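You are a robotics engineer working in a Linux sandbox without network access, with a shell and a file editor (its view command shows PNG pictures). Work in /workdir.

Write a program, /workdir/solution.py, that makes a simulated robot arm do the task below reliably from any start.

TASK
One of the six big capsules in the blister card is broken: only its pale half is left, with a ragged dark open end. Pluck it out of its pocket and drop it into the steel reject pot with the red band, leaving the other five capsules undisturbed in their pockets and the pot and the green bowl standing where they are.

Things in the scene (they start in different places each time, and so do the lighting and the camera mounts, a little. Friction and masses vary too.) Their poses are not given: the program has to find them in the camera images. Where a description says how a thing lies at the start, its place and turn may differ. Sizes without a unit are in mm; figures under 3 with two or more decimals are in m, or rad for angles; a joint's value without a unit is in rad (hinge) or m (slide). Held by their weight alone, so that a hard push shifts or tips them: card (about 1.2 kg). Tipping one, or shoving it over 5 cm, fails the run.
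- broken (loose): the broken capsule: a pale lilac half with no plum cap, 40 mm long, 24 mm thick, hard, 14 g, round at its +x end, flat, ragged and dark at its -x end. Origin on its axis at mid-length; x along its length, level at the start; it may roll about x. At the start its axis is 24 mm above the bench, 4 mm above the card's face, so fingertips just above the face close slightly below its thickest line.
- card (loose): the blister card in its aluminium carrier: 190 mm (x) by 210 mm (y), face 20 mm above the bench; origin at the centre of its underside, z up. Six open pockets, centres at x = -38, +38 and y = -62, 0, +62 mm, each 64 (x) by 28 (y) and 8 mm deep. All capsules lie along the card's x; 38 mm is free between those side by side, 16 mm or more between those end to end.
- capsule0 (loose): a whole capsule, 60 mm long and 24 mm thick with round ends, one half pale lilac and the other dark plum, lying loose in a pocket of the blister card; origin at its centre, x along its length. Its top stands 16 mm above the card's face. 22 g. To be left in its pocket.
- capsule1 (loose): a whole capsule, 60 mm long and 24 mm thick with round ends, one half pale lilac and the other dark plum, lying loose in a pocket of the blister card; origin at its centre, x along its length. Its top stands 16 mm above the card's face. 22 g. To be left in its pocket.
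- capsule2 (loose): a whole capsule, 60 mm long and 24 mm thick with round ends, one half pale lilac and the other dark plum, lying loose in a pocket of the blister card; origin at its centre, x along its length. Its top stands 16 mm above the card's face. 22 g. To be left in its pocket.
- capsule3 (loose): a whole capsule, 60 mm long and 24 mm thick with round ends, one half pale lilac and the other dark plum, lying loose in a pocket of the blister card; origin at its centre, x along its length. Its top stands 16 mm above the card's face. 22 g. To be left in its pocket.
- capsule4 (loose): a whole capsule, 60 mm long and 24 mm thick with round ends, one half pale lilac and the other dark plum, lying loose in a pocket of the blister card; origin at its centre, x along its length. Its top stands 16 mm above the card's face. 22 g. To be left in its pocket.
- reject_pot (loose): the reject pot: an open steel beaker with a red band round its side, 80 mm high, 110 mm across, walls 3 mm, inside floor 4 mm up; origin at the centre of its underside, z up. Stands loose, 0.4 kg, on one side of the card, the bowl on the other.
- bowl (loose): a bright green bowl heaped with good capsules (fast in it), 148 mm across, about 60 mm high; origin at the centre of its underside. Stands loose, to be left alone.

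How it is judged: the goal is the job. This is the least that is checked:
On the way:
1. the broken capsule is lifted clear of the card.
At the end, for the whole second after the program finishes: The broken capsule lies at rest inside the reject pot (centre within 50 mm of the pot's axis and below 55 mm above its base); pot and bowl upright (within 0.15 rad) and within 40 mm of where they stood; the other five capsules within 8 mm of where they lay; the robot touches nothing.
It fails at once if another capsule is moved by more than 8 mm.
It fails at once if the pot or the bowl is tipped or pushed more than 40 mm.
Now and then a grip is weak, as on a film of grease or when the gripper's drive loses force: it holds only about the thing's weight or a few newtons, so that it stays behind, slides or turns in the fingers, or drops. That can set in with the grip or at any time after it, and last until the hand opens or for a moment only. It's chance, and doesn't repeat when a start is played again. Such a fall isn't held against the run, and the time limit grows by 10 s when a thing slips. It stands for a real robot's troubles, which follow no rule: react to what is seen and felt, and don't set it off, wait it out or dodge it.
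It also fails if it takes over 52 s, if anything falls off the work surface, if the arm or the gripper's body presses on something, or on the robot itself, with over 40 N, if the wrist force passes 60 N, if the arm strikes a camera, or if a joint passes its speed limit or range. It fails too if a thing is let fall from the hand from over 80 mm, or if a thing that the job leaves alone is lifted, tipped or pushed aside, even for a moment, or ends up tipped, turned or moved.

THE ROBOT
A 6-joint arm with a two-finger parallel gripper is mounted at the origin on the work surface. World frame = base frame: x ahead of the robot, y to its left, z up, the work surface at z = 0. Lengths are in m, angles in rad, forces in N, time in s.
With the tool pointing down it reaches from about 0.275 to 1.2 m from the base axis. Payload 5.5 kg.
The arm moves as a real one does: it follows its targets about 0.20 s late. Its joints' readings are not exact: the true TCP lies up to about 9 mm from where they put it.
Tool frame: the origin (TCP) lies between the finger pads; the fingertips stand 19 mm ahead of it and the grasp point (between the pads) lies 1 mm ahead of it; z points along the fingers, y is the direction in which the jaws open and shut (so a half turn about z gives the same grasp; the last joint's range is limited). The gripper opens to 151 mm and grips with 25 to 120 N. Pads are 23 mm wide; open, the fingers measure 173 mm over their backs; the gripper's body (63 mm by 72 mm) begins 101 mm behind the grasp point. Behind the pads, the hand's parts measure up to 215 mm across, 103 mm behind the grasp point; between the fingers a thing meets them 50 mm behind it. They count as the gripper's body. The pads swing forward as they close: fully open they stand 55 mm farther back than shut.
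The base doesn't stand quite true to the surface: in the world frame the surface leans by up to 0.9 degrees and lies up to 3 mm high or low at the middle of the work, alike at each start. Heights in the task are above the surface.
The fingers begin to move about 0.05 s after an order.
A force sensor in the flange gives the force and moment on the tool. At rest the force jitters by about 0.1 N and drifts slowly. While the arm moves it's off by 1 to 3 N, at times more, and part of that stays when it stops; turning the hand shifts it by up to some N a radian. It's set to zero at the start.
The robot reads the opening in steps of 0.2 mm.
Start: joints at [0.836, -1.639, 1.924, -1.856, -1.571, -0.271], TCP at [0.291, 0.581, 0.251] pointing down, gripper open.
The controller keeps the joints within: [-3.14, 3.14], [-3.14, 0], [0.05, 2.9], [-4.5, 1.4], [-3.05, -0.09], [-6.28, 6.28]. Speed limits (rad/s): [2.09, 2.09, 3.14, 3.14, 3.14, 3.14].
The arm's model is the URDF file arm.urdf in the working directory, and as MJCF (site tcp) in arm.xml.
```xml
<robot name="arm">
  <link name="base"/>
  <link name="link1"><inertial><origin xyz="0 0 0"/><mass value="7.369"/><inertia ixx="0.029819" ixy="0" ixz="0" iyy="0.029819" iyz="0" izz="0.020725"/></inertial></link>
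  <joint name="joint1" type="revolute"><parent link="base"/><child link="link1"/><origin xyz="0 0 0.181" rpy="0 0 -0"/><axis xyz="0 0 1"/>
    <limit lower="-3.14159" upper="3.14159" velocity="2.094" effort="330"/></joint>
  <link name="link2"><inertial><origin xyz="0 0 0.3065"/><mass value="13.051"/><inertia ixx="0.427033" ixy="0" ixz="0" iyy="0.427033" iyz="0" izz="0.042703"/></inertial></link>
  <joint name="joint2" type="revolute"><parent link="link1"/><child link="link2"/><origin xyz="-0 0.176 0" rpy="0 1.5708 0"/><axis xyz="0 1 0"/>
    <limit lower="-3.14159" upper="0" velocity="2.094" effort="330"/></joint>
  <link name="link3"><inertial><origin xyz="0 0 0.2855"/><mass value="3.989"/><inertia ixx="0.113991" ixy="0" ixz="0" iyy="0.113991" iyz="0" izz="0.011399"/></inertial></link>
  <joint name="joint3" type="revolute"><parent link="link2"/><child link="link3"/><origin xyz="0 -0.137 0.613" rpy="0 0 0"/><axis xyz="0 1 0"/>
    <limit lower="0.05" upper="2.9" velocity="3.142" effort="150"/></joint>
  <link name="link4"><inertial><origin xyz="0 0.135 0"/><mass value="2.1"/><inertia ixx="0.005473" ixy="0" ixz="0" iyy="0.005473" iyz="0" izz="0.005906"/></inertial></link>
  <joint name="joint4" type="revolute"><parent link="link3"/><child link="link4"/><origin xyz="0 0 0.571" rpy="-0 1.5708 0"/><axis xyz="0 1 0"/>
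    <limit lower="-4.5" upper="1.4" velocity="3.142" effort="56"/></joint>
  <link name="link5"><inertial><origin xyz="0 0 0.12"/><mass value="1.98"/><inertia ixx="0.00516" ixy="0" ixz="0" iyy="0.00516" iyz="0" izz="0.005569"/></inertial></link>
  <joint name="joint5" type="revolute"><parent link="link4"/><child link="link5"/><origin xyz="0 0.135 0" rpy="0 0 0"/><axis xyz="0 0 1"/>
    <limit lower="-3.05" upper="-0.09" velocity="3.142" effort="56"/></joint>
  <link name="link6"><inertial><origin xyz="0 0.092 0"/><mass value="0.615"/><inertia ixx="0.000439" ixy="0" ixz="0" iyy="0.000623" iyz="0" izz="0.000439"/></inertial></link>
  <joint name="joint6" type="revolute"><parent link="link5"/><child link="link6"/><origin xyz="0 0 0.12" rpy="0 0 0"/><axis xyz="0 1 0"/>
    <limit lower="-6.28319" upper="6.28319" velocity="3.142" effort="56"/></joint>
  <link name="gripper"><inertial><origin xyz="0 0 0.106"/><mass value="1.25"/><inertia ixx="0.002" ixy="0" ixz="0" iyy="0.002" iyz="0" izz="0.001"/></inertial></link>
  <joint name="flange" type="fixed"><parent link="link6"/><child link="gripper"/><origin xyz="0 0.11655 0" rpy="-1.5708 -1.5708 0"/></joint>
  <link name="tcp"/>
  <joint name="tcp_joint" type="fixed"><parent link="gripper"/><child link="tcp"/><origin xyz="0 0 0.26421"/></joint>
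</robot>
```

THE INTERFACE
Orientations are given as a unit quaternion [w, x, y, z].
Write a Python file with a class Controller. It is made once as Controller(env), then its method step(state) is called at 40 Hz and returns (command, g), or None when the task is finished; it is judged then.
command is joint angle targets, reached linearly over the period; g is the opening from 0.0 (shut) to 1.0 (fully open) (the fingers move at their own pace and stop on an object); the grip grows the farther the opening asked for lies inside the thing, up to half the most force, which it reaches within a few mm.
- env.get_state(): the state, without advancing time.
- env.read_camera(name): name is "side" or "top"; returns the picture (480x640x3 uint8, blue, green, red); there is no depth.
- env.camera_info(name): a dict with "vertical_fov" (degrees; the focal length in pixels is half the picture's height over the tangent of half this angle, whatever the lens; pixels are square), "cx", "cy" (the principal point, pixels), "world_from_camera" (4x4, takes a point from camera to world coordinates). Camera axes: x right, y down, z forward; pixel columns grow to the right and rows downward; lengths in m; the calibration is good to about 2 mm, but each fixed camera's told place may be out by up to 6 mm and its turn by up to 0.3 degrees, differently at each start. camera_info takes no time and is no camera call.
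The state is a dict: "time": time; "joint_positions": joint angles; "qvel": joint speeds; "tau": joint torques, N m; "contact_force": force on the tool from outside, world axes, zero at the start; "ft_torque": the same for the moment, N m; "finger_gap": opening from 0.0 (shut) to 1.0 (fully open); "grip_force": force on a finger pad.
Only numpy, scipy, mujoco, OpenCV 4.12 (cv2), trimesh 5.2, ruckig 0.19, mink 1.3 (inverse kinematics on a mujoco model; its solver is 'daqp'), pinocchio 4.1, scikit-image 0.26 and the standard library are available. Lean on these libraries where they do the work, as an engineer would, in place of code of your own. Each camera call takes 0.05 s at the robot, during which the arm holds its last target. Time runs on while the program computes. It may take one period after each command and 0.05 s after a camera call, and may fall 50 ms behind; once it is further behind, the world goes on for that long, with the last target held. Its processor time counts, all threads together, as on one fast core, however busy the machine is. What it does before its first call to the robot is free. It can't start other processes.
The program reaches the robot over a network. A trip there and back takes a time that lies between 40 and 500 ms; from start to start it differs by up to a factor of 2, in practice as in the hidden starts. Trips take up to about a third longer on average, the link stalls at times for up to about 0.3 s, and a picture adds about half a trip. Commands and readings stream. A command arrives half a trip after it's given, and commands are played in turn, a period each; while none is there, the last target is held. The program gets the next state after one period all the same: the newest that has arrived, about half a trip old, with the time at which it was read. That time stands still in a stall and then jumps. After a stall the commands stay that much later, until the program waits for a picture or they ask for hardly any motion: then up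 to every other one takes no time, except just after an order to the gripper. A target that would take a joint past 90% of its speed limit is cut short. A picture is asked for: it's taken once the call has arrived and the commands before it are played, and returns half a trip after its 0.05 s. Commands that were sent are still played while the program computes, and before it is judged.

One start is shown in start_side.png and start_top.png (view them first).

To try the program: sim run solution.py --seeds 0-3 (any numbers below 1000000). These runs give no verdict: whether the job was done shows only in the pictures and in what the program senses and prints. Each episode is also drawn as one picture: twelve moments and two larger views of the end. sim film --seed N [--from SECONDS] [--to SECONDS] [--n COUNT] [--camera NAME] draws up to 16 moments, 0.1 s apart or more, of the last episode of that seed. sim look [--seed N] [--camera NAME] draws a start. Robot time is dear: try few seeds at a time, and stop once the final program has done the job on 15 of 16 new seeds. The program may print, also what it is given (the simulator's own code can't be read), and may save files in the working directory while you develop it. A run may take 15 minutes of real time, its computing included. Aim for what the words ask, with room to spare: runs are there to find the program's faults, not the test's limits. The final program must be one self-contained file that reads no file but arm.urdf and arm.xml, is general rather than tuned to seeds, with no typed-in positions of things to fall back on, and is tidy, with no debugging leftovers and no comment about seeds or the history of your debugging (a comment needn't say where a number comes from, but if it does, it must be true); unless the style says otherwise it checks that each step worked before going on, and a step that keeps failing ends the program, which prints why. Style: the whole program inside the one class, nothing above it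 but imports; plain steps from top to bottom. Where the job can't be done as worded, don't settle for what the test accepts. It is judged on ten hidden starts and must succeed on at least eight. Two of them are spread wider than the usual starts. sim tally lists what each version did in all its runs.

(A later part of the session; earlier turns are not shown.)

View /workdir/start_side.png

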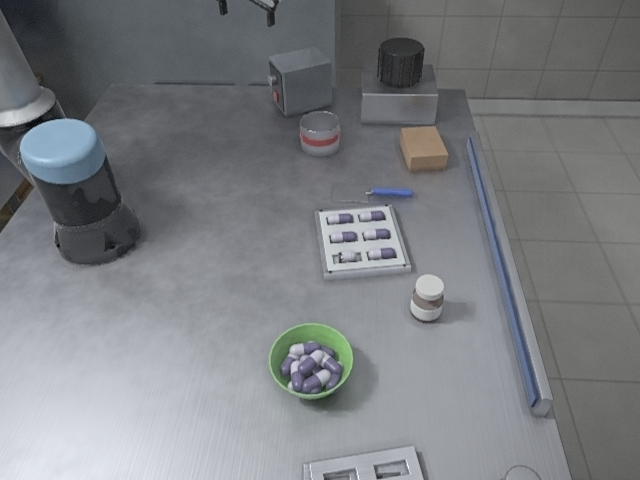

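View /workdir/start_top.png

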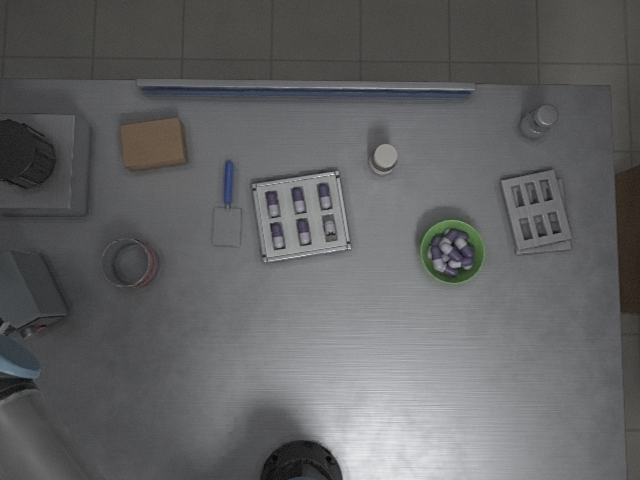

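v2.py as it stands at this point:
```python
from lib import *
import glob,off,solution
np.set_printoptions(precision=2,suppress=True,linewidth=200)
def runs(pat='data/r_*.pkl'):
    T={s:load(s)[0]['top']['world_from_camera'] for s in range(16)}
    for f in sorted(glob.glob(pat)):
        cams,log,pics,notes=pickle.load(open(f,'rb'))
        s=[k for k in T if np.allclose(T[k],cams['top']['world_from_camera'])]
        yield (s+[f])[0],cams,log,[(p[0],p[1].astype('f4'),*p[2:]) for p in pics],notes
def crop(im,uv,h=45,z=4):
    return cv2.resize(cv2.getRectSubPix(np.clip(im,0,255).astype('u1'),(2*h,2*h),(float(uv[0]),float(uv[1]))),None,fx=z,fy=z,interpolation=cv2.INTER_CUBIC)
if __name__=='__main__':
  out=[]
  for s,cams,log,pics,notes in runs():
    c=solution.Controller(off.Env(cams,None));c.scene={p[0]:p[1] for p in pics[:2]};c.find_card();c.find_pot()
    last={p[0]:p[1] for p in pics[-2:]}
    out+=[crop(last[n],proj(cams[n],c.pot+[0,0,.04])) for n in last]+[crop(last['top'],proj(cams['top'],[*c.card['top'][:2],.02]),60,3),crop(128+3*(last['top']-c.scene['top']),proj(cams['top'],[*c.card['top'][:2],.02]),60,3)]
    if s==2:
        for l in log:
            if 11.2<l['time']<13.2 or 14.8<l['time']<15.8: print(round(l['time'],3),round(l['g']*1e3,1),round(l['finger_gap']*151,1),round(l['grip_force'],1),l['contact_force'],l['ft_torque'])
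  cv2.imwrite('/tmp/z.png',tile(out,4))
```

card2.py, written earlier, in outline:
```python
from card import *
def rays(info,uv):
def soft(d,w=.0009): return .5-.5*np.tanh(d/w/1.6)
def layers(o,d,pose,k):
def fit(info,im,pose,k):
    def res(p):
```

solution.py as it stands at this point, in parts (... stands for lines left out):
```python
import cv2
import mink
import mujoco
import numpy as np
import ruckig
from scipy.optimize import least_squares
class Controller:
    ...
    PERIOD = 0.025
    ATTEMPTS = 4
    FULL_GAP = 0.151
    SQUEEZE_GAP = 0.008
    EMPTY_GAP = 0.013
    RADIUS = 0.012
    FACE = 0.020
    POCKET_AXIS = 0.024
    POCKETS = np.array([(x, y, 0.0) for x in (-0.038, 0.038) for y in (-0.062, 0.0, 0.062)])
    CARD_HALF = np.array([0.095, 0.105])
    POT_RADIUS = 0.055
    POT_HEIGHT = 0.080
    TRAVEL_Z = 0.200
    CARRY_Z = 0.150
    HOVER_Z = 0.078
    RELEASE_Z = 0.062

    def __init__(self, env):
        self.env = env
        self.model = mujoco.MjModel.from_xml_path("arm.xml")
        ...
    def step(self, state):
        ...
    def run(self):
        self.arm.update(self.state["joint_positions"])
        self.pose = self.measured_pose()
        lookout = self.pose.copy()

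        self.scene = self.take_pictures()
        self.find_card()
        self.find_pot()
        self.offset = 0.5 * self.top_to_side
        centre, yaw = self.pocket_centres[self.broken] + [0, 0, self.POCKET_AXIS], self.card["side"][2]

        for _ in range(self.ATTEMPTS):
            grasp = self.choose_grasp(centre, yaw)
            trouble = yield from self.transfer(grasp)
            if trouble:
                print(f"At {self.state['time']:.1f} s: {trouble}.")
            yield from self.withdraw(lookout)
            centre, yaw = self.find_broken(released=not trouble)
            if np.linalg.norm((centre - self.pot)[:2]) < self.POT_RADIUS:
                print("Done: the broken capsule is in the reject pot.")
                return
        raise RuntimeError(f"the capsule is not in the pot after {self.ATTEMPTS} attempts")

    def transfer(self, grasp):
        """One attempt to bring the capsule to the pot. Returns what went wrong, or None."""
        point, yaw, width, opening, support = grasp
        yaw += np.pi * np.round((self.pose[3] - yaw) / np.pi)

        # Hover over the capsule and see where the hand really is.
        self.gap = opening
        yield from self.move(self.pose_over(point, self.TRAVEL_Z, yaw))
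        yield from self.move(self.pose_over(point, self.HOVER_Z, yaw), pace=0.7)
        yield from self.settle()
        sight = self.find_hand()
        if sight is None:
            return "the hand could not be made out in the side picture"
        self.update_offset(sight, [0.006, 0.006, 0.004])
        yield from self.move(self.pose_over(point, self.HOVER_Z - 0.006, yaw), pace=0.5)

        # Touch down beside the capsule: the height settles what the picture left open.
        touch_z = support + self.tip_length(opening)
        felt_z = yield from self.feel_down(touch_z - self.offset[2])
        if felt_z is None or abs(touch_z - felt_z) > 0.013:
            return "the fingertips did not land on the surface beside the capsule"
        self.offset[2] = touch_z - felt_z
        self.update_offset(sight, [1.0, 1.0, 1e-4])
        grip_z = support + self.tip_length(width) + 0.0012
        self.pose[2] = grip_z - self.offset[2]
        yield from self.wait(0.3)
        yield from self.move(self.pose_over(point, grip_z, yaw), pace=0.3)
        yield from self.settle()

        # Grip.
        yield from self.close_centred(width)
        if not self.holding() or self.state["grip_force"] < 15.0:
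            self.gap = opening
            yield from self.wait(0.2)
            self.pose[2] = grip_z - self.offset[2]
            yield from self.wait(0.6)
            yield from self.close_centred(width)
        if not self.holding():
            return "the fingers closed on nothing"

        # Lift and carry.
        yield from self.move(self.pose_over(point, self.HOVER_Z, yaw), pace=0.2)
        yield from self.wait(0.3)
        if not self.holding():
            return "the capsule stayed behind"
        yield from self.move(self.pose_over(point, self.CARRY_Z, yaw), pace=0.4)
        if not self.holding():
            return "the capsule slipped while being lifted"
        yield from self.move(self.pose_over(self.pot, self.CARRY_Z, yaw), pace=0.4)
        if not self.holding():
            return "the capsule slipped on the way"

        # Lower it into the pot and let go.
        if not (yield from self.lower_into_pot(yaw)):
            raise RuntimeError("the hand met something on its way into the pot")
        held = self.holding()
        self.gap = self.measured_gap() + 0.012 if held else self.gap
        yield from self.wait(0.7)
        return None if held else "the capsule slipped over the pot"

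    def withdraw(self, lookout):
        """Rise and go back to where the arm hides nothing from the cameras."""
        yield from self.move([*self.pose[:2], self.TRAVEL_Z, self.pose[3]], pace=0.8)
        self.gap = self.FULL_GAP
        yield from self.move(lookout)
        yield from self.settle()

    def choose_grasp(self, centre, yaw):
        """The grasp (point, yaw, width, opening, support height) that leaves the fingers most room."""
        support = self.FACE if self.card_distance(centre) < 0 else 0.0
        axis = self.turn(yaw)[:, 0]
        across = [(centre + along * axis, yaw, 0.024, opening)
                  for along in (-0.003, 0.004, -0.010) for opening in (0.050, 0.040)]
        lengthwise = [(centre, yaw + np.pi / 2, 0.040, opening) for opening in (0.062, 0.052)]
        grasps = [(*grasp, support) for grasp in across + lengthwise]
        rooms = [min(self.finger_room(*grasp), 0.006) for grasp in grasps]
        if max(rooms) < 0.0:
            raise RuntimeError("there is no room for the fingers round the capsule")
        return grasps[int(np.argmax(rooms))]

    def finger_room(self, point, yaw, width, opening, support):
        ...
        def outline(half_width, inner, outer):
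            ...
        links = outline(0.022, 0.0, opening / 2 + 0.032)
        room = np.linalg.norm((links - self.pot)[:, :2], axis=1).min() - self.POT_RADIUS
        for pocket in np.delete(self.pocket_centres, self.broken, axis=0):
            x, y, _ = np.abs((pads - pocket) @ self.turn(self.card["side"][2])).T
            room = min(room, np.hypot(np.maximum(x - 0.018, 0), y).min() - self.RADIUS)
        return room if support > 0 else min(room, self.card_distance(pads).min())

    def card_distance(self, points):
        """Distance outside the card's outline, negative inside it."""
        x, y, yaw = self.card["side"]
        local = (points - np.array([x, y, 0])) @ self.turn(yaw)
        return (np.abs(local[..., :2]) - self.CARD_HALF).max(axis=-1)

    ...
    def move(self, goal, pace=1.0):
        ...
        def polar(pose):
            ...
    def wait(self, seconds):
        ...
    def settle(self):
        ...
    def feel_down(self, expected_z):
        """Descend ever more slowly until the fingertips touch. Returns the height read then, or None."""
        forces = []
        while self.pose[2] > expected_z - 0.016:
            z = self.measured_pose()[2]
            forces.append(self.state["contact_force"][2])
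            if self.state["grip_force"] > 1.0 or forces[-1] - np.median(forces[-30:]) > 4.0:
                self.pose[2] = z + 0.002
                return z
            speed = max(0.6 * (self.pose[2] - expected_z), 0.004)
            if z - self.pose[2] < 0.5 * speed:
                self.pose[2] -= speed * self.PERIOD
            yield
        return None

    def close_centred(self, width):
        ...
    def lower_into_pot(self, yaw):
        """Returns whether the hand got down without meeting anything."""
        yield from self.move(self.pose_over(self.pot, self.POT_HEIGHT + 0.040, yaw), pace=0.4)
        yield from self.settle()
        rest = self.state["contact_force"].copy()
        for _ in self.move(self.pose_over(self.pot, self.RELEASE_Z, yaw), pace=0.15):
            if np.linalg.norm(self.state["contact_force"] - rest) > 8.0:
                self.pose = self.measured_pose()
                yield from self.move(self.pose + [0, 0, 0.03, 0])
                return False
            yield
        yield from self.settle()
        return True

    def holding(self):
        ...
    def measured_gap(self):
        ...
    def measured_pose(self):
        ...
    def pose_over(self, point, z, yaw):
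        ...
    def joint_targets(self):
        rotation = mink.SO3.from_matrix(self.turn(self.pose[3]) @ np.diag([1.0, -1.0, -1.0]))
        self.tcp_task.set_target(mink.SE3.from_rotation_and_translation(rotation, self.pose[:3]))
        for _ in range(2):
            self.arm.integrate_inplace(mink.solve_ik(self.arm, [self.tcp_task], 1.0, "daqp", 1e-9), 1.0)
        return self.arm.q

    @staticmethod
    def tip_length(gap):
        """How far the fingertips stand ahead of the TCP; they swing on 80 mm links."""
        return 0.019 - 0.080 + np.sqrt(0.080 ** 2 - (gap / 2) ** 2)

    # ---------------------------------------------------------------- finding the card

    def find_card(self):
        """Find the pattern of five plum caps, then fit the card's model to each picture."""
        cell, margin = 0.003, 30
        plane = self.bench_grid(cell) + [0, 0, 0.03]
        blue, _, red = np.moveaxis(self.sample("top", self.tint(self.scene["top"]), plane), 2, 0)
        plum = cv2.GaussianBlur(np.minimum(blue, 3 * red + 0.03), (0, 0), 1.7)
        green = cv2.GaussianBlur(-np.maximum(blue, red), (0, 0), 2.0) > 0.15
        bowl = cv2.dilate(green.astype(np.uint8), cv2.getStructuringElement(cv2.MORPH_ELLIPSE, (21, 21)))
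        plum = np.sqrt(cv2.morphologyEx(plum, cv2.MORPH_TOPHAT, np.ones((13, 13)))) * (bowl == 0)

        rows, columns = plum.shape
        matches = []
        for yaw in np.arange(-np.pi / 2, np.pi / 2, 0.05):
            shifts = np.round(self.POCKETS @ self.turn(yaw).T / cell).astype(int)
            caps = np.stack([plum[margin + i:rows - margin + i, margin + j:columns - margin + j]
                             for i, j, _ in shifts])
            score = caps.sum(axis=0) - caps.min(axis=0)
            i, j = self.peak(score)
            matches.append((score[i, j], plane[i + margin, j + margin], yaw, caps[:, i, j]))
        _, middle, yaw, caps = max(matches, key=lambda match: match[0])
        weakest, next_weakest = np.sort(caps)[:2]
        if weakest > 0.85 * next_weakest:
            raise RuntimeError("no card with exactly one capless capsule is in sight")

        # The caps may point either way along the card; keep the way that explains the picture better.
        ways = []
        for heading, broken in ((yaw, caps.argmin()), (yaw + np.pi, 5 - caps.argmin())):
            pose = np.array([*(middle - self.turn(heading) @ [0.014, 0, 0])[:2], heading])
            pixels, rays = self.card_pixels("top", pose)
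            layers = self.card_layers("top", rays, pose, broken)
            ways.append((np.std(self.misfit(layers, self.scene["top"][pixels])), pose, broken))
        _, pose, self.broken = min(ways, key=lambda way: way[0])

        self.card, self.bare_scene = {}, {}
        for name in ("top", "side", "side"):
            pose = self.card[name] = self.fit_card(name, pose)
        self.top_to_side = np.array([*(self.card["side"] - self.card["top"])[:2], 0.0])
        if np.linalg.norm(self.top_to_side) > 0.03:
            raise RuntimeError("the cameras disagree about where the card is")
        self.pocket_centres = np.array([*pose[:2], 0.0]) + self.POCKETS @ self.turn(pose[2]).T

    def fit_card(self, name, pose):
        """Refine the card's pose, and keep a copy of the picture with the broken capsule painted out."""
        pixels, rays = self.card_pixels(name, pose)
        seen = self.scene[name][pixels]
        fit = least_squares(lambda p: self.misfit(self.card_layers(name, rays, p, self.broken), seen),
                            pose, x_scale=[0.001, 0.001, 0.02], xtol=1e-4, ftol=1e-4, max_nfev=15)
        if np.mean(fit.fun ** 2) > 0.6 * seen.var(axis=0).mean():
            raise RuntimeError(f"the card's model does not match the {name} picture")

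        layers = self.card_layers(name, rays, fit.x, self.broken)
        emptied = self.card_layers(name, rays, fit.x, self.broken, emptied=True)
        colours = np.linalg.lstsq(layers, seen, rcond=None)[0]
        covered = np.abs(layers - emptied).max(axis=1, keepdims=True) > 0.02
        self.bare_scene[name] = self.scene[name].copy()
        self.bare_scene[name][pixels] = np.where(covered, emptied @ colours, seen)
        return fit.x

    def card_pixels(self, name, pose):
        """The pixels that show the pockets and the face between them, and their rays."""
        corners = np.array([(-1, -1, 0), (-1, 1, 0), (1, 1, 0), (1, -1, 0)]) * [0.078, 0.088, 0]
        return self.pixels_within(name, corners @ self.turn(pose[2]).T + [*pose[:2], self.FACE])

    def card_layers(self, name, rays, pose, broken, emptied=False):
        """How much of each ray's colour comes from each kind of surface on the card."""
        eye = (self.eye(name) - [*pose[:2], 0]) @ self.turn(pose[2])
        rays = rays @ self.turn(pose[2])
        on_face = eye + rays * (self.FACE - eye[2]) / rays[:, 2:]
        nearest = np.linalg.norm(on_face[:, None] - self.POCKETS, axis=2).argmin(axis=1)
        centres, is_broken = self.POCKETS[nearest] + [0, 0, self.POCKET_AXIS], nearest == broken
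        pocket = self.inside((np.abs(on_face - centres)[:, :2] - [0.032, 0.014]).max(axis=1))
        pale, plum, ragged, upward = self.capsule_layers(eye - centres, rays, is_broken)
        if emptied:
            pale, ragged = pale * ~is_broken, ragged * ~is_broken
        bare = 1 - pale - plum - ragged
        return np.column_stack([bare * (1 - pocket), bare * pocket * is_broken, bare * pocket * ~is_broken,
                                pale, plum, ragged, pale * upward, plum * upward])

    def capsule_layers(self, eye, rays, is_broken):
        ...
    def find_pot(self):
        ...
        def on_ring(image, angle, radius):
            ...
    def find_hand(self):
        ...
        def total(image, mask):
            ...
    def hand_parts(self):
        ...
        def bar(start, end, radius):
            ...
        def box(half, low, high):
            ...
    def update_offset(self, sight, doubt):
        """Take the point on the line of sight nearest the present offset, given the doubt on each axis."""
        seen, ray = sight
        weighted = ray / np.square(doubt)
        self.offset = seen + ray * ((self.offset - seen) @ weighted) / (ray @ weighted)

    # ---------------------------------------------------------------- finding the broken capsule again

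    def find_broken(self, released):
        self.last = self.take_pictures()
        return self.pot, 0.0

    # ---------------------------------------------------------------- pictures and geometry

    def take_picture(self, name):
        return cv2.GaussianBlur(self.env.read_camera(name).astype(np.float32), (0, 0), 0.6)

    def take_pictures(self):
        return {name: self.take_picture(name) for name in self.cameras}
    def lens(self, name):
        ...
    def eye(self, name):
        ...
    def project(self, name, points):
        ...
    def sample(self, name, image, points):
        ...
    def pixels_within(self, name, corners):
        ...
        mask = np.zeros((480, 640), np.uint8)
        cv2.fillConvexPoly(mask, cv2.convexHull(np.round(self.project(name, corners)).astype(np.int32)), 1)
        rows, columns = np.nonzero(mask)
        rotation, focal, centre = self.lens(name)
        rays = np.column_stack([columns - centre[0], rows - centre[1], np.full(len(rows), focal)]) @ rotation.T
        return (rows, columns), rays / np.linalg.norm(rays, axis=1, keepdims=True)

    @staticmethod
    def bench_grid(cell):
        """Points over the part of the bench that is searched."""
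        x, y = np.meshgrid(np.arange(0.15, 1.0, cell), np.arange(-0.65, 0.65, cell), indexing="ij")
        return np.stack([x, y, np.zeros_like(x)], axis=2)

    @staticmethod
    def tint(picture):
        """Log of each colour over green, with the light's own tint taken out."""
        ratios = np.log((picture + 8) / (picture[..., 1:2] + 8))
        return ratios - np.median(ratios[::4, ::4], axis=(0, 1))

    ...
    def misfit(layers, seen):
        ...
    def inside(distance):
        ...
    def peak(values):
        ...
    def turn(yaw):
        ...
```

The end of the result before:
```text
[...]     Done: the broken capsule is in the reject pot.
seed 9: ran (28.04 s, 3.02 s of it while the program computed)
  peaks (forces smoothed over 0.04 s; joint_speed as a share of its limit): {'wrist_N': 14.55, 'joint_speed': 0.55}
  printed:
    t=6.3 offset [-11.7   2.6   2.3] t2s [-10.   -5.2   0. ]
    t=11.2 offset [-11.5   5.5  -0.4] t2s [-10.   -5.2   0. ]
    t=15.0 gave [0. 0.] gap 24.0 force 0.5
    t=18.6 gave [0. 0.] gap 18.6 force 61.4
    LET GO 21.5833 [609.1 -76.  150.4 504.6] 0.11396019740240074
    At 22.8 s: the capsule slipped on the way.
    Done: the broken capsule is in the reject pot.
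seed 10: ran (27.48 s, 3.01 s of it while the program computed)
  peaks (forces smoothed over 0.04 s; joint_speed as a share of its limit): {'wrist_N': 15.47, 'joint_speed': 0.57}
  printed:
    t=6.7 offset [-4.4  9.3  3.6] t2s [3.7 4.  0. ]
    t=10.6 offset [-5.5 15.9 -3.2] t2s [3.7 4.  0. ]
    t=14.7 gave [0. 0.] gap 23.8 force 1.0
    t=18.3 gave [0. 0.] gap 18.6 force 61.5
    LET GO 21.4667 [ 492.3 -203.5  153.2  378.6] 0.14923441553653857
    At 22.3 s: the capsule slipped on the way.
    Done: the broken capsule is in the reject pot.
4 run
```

```bash
cd /workdir; cat > v3.py <<'E'
from v2 import *
out=[]
for s,cams,log,pics,notes in runs():
    if s<4: continue
    last={p[0]:p[1] for p in pics[-2:]};first={p[0]:p[1] for p in pics[:2]}
    I,B=last['top'],first['top'];d=np.log((I+8)/(B+8));d-=np.median(d,(0,1))
    m=cv2.GaussianBlur(d[...,0]+d[...,2]-2*d[...,1],(0,0),2.5);l=cv2.GaussianBlur(abs(d).mean(2),(0,0),2.5)
    i,j=np.unravel_index(m.argmax(),m.shape);print(s,m.max(),m.min(),m.std(),l[i,j],l.max())
    out.append(cv2.hconcat([I.astype('u1')[60:400,60:560],np.clip(128+np.dstack([m*1500,l*300,m*1500]),0,255).astype('u1')[60:400,60:560],cv2.resize(crop(I,(j,i),34,5),(340,340))]))
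cv2.imwrite('/tmp/z.png',tile(out,1))
E
python v3.py
```

View /tmp/z.png

```text
5 0.024624834 -0.026091985 0.0025550665 0.051585875 0.15153821
4 0.018304579 -0.025918862 0.0023848908 0.032328986 0.20480461
6 0.039387073 -0.03802613 0.0027633756 0.07709165 0.33115777
7 0.10171799 -0.0898628 0.0033197068 0.49348134 0.6491489
8 0.055309385 -0.086459145 0.003733825 0.12590377 0.46918195
9 0.07830419 -0.08839676 0.003241124 0.29522333 0.5113087
10 0.05151298 -0.085643694 0.002912503 0.1342041 0.37498075
```

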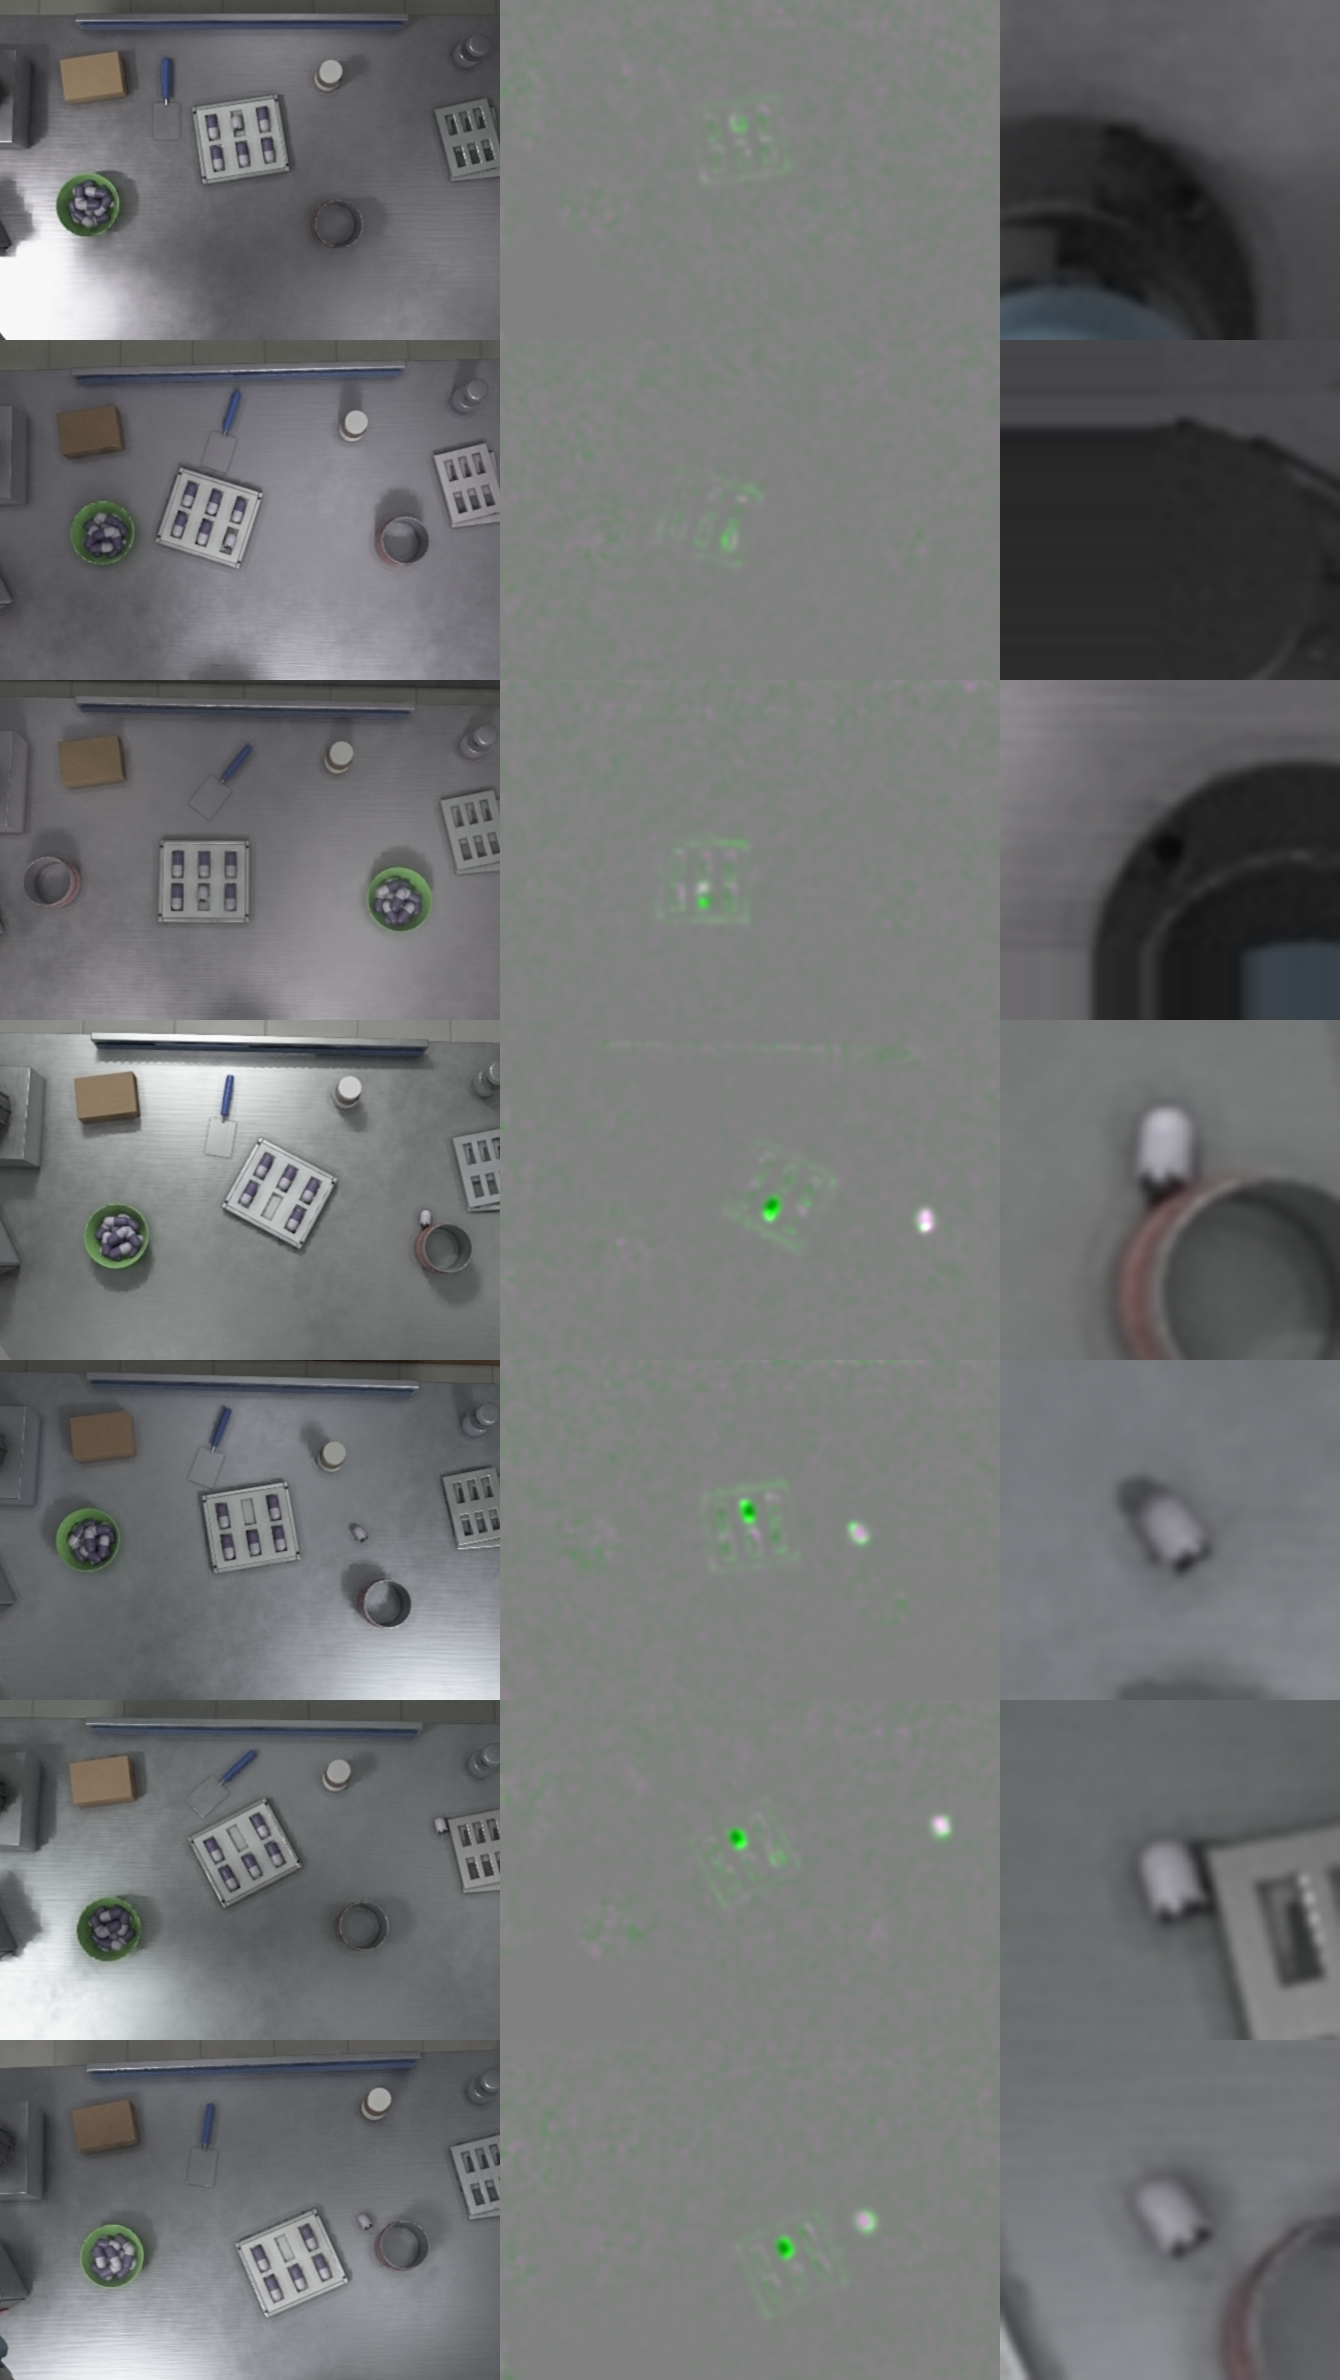

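```bash
cd /workdir; python - <<'E'
s=open('solution.py').read()
def between(a,b,new):
    global s
    i=s.index(a);j=s.index(b,i);s=s[:i]+new+s[j:]
def rep(a,b):
    global s
    assert s.count(a)==1,(a,s.count(a)); s=s.replace(a,b)
rep("CARRY_Z = 0.150","CARRY_Z = 0.135")
between("        self.offset = 0.5 * self.top_to_side","    def transfer",'''        self.offset = 0.5 * self.top_to_side
        self.blocked = []
        centre, yaw = self.pocket_centres[self.broken], self.card["side"][2]

        for _ in range(self.ATTEMPTS):
            trouble = yield from self.transfer(self.choose_grasp(centre, yaw))
            if trouble:
                print(f"At {self.state['time']:.1f} s: {trouble}.")
            yield from self.withdraw(lookout)

            picture, spot = yield from self.watch_broken()
            if spot is None and trouble:
                raise RuntimeError("the broken capsule is nowhere to be seen")
            if spot is None:
                print("Done: the broken capsule was let go inside the pot and is nowhere outside it.")
                return
            if self.pot_distance(spot + self.top_to_side) < 0:
                print("Done: the broken capsule is seen at rest in the pot.")
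                return
            centre, yaw = self.fit_broken(picture, spot)
        raise RuntimeError(f"the capsule is not in the pot after {self.ATTEMPTS} attempts")

''')
rep("[0.006, 0.006, 0.004]","[0.008, 0.008, 0.003]")
rep("""> 0.013:
""","""> 0.013:
            self.blocked.append((point, yaw))
""")
between("        # Grip.\n","        if not self.holding():\n            return \"the fingers closed",'''        # Grip, and grip afresh if the hold is weak.
        yield from self.close_centred(width)
        if self.holding() and self.state["grip_force"] < 20.0:
            print(f"At {self.state['time']:.1f} s: the grip is weak.")
            self.gap = width + 0.012
            yield from self.wait(0.2)
            self.pose[2] = grip_z - self.offset[2]
            yield from self.wait(0.4)
            yield from self.close_centred(width)
''')
rep("self.pose_over(self.pot, self.CARRY_Z, yaw), pace=0.4)","self.pose_over(self.pot, self.CARRY_Z, yaw), pace=0.27)")
rep("# Lift and carry.","# Lift it, and carry it slowly enough that it would not roll far if it fell.")
rep("""        yield from self.move(self.pose_over(self.pot, self.POT_HEIGHT + 0.040, yaw), pace=0.4)
""","")
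rep("0.6 * (self.pose[2] - expected_z)","0.45 * (self.pose[2] - expected_z)")
between("    def choose_grasp","    def card_distance",'''    # ---------------------------------------------------------------- choosing a grasp

    def choose_grasp(self, centre, yaw):
        """The grasp (point, yaw, width, opening, support height) that leaves the fingers most room."""
        support = self.FACE if self.card_distance(centre) < 0 else 0.0
        along, beside, _ = self.turn(yaw).T
        across = [(centre + shift * along, yaw, 0.024, opening, support)
                  for shift in (-0.003, 0.003, -0.009, 0.009) for opening in (0.050, 0.040)]
        lengthwise = [(centre + shift * beside, yaw + np.pi / 2, 0.040, opening, support)
                      for shift in (0.0, 0.004, -0.004) for opening in (0.062, 0.054)]
        grey = np.log(self.scene["top"].mean(axis=2) + 8)
        edges = np.hypot(*np.gradient(cv2.GaussianBlur(grey, (0, 0), 0.8)))

        choices = []
        for rank, grasp in enumerate(across + lengthwise):
            point, heading, width, opening, _ = grasp
            room = self.finger_room(*grasp)
            if room < 0 or any(np.linalg.norm(point - place) < 0.02 and abs(np.sin(heading - way)) < 0.5
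                               for place, way in self.blocked):
                continue
            # On the bench, an edge in the first picture where the fingers are to go means clutter.
            swept = self.footprint(point, heading, 0.013, width / 2 - 0.002, opening / 2 + 0.013)
            clutter = 0.0 if support else self.sample("top", edges, swept[None] - self.top_to_side).mean()
            choices.append((min(room, 0.006) - 0.15 * clutter - 0.0001 * rank, grasp))
        if not choices:
            raise RuntimeError("there is no room for the fingers round the capsule")
        return max(choices, key=lambda choice: choice[0])[1]

    def finger_room(self, point, yaw, width, opening, support):
        """Least distance from the lowered hand to the whole capsules, the pot and the card's edge."""
        pads = self.footprint(point, yaw, 0.0115, width / 2, opening / 2 + 0.011)
        links = self.footprint(point, yaw, 0.022, width / 2 + 0.010, opening / 2 + 0.032)
        room = min(self.capsule_distance(pads).min(), self.pot_distance(np.vstack([pads, links])).min())
        return room if support else min(room, self.card_distance(pads).min())

    def footprint(self, point, yaw, half_width, inner, outer):
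        """Points covering a rectangle under each finger."""
        spots = [(x, jaw * y, 0) for x in np.linspace(-half_width, half_width, 9)
                 for y in np.linspace(inner, outer, 12) for jaw in (-1, 1)]
        return point + np.array(spots) @ self.turn(yaw).T

    def capsule_distance(self, points):
        """Distance from the nearest whole capsule, seen from above."""
        whole = np.delete(self.pocket_centres, self.broken, axis=0)
        local = np.abs((points[..., None, :] - whole) @ self.turn(self.card["side"][2]))
        return np.hypot(np.maximum(local[..., 0] - 0.018, 0), local[..., 1]).min(axis=-1) - self.RADIUS

    def pot_distance(self, points):
        """Distance outside the pot's wall, negative inside it."""
        return np.linalg.norm((points - self.pot)[..., :2], axis=-1) - self.POT_RADIUS

''')
rep("self.card, self.bare_scene = {}, {}","self.card = {}")
rep("""        for name in ("top", "side", "side"):
            pose = self.card[name] = self.fit_card(name, pose)
""","""        # The side view is fitted twice, as the top view's answer may be well off centre in it.
        for name in ("top", "side", "side"):
            pose = self.card[name] = self.fit_card(name, pose)
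""")
rep('''        """Refine the card's pose, and keep a copy of the picture with the broken capsule painted out."""\n''','''        """Refine the card's pose (x, y, yaw) as one camera sees it."""\n''')
between("\n        layers = self.card_layers(name, rays, fit.x, self.broken)","        return fit.x","")
rep(", broken, emptied=False):",", broken):")
rep("""        if emptied:
            pale, ragged = pale * ~is_broken, ragged * ~is_broken
""","")
between("    def find_broken","    # ---------------------------------------------------------------- pictures and",'''    def watch_broken(self):
        """Watch until the broken capsule lies still. Returns the top picture and its spot there, or None."""
        background, earlier = self.scene_without_broken(), None
        plane = self.bench_grid(0.003) + [0, 0, self.POCKET_AXIS]
        searched = self.capsule_distance(plane + self.top_to_side) > 0.005
        for look in range(8):
            picture = self.take_picture("top")
            change = self.sample("top", self.lilac(picture) - self.lilac(background), plane)
            change = cv2.GaussianBlur((change - np.median(change)) * searched, (0, 0), 2.0)
            spot = None
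            if change.max() > 0.028:
                near = np.linalg.norm(plane - plane[self.peak(change)], axis=2) < 0.02
                spot = np.average(plane[near], axis=0, weights=np.maximum(change[near], 0) ** 2)
            if look and (spot is earlier or spot is not None and earlier is not None
                         and np.linalg.norm(spot - earlier) < 0.0015):
                break
            earlier = spot
            yield from self.wait(0.5)
        return picture, spot

    def scene_without_broken(self):
        """The first top picture with the broken capsule's pocket painted over."""
        corners = self.CORNERS * [0.036, 0.020, 0] @ self.turn(self.card["top"][2]).T
        pocket = self.pocket_centres[self.broken] - self.top_to_side + [0, 0, self.POCKET_AXIS]
        mask = np.zeros((480, 640), np.uint8)
        mask[self.pixels_within("top", pocket + corners)[0]] = 1
        painted = cv2.inpaint(self.scene["top"].round().astype(np.uint8), mask, 2, cv2.INPAINT_NS)
        return np.where(mask[..., None], painted, self.scene["top"])

    def fit_broken(self, picture, spot):
        """Fit the broken capsule's model round a spot in the top picture. Returns its place and yaw."""
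        height = self.RADIUS + (self.FACE if self.card_distance(spot + self.top_to_side) < 0 else 0.0)
        pixels, rays = self.pixels_within("top", spot + self.CORNERS * 0.032)
        mix = np.array([[1, 1, 1], [3, -6, 3]]).T
        seen, before = picture[pixels] @ mix, self.scene_without_broken()[pixels] @ mix

        def mismatch(pose):
            turn = self.turn(pose[2])
            eye = (self.eye("top") - [*pose[:2], height]) @ turn
            pale, _, ragged, upward = self.capsule_layers(eye, rays @ turn, np.full(len(rays), True))
            bare, shade = 1 - pale - ragged, np.exp(2 * upward * 0 - 0)
            return np.concatenate([
                self.misfit(np.column_stack([bare * before[:, k], bare, pale, ragged, pale * upward]), seen[:, k])
                for k in range(2)])

        fits = [least_squares(mismatch, [*spot[:2], yaw], x_scale=[0.001, 0.001, 0.1], xtol=1e-3, max_nfev=8)
                for yaw in np.arange(8) * np.pi / 4]
        x, y, yaw = min(fits, key=lambda fit: fit.cost).x
        centre = np.array([x, y, 0.0]) + self.top_to_side

        # Back in its pocket, it lies along the pocket's middle.
        pocket, card_yaw = self.pocket_centres[self.broken], self.card["side"][2]
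        along, beside, _ = (centre - pocket) @ self.turn(card_yaw)
        if abs(along) < 0.018 and abs(beside) < 0.006 and abs(np.sin(yaw - card_yaw)) < 0.5:
            return pocket + along * self.turn(card_yaw)[:, 0], card_yaw + np.pi * (np.cos(yaw - card_yaw) < 0)
        return centre, yaw

''')
rep("bare, shade = 1 - pale - ragged, np.exp(2 * upward * 0 - 0)","bare = 1 - pale - ragged")
rep("    CARD_HALF =","    CORNERS = np.array([(-1, -1, 0), (-1, 1, 0), (1, 1, 0), (1, -1, 0)])\n    CARD_HALF =")
rep("corners = np.array([(-1, -1, 0), (-1, 1, 0), (1, 1, 0), (1, -1, 0)]) * [0.078","corners = self.CORNERS * [0.078")
rep('''    @staticmethod
    def misfit''','''    @staticmethod
    def lilac(picture):
        """How far blue and red stand above green; shadows hardly change it."""
        return np.log(picture + 8) @ np.float32([1, -2, 1])

    @staticmethod
    def misfit''')
open('solution.py','w').write(s)
E
cat > v4.py <<'E'
from v2 import *
import time
out=[]
def test(s,cams,scene,last):
    c=solution.Controller(off.Env(cams,None));c.scene=scene;c.find_card();c.find_pot();c.blocked=[]
    c.take_picture=lambda n:last;c.wait=lambda t:iter(());t=time.process_time()
    try: next(c.watch_broken())
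    except StopIteration as e: pic,spot=e.value
    t1=time.process_time()-t
    if spot is None: print(s,'none');return
    ce,yaw=c.fit_broken(pic,spot);t2=time.process_time()-t-t1
    uv=c.project('top',spot);A=crop(last,uv,30,5)
    def P(p): return tuple(((c.project('top',p-c.top_to_side+[0,0,.018])-uv+30)*5).astype(int).tolist())
    ax=c.turn(yaw)[:,0];cv2.arrowedLine(A,P(ce-.02*ax),P(ce+.02*ax),(0,255,0),1)
    inpot=c.pot_distance(spot+c.top_to_side)<0;g=None
    if not inpot:
        g=c.choose_grasp(ce,yaw)
        for p in c.footprint(g[0],g[1],.0115,g[3]/2,g[3]/2+.011): cv2.circle(A,P(p),0,(0,255,255))
    print(s,inpot,((ce-c.pocket_centres[c.broken])@c.turn(c.card['side'][2])*1e3)[:2],round(yaw-c.card['side'][2],2),g and g[2:],round(t1,2),round(t2,2));out.append(A)
for s,cams,log,pics,notes in runs():
    test(s,cams,{p[0]:p[1] for p in pics[:2]},[p for p in pics if p[0]=='top'][-1][1])
for s in range(16):
    info,im,im2=load(s);f=lambda a:cv2.GaussianBlur(a.astype('f4'),(0,0),.6)
    test(s,info,{k:f(im[k]) for k in im},f(im2['top']))
cv2.imwrite('/tmp/z.png',tile(out,6))
info,_,_=load(0)
from card2 import rays
o,d=rays(info['top'],np.array([411.,149]));o2,d2=rays(info['side'],np.array([427.,301]));x=np.linalg.lstsq(np.c_[d,-d2],o2-o,rcond=None)[0];print('bottle top',(o+d*x[0])*1e3)
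E
OMP_NUM_THREADS=1 OPENBLAS_NUM_THREADS=1 python v4.py
```

View /tmp/z.png

```text
3 True [-55.11 365.07] 5.94 None 0.1 0.17
0 True [-471.23  162.71] 6.27 None 0.09 0.17
1 True [-111.52 -327.32] 2.95 None 0.08 0.17
2 True [-68.35 493.31] -0.14 None 0.08 0.17
5 False [1.05 0.  ] 0.0 (0.024, 0.05, 0.02) 0.08 0.17
4 False [2.55 0.  ] 3.14 (0.024, 0.05, 0.02) 0.08 0.18
6 False [10.71  0.  ] 3.14 (0.024, 0.05, 0.02) 0.08 0.18
Traceback (most recent call last):
  File "/workdir/v4.py", line 21, in <module>
    test(s,cams,{p[0]:p[1] for p in pics[:2]},[p for p in pics if p[0]=='top'][-1][1])
    ~~~~^^^^^^^^^^^^^^^^^^^^^^^^^^^^^^^^^^^^^^^^^^^^^^^^^^^^^^^^^^^^^^^^^^^^^^^^^^^^^^
  File "/workdir/v4.py", line 17, in test
    g=c.choose_grasp(ce,yaw)
  File "/workdir/solution.py", line 183, in choose_grasp
    raise RuntimeError("there is no room for the fingers round the capsule")
RuntimeError: there is no room for the fingers round the capsule
```

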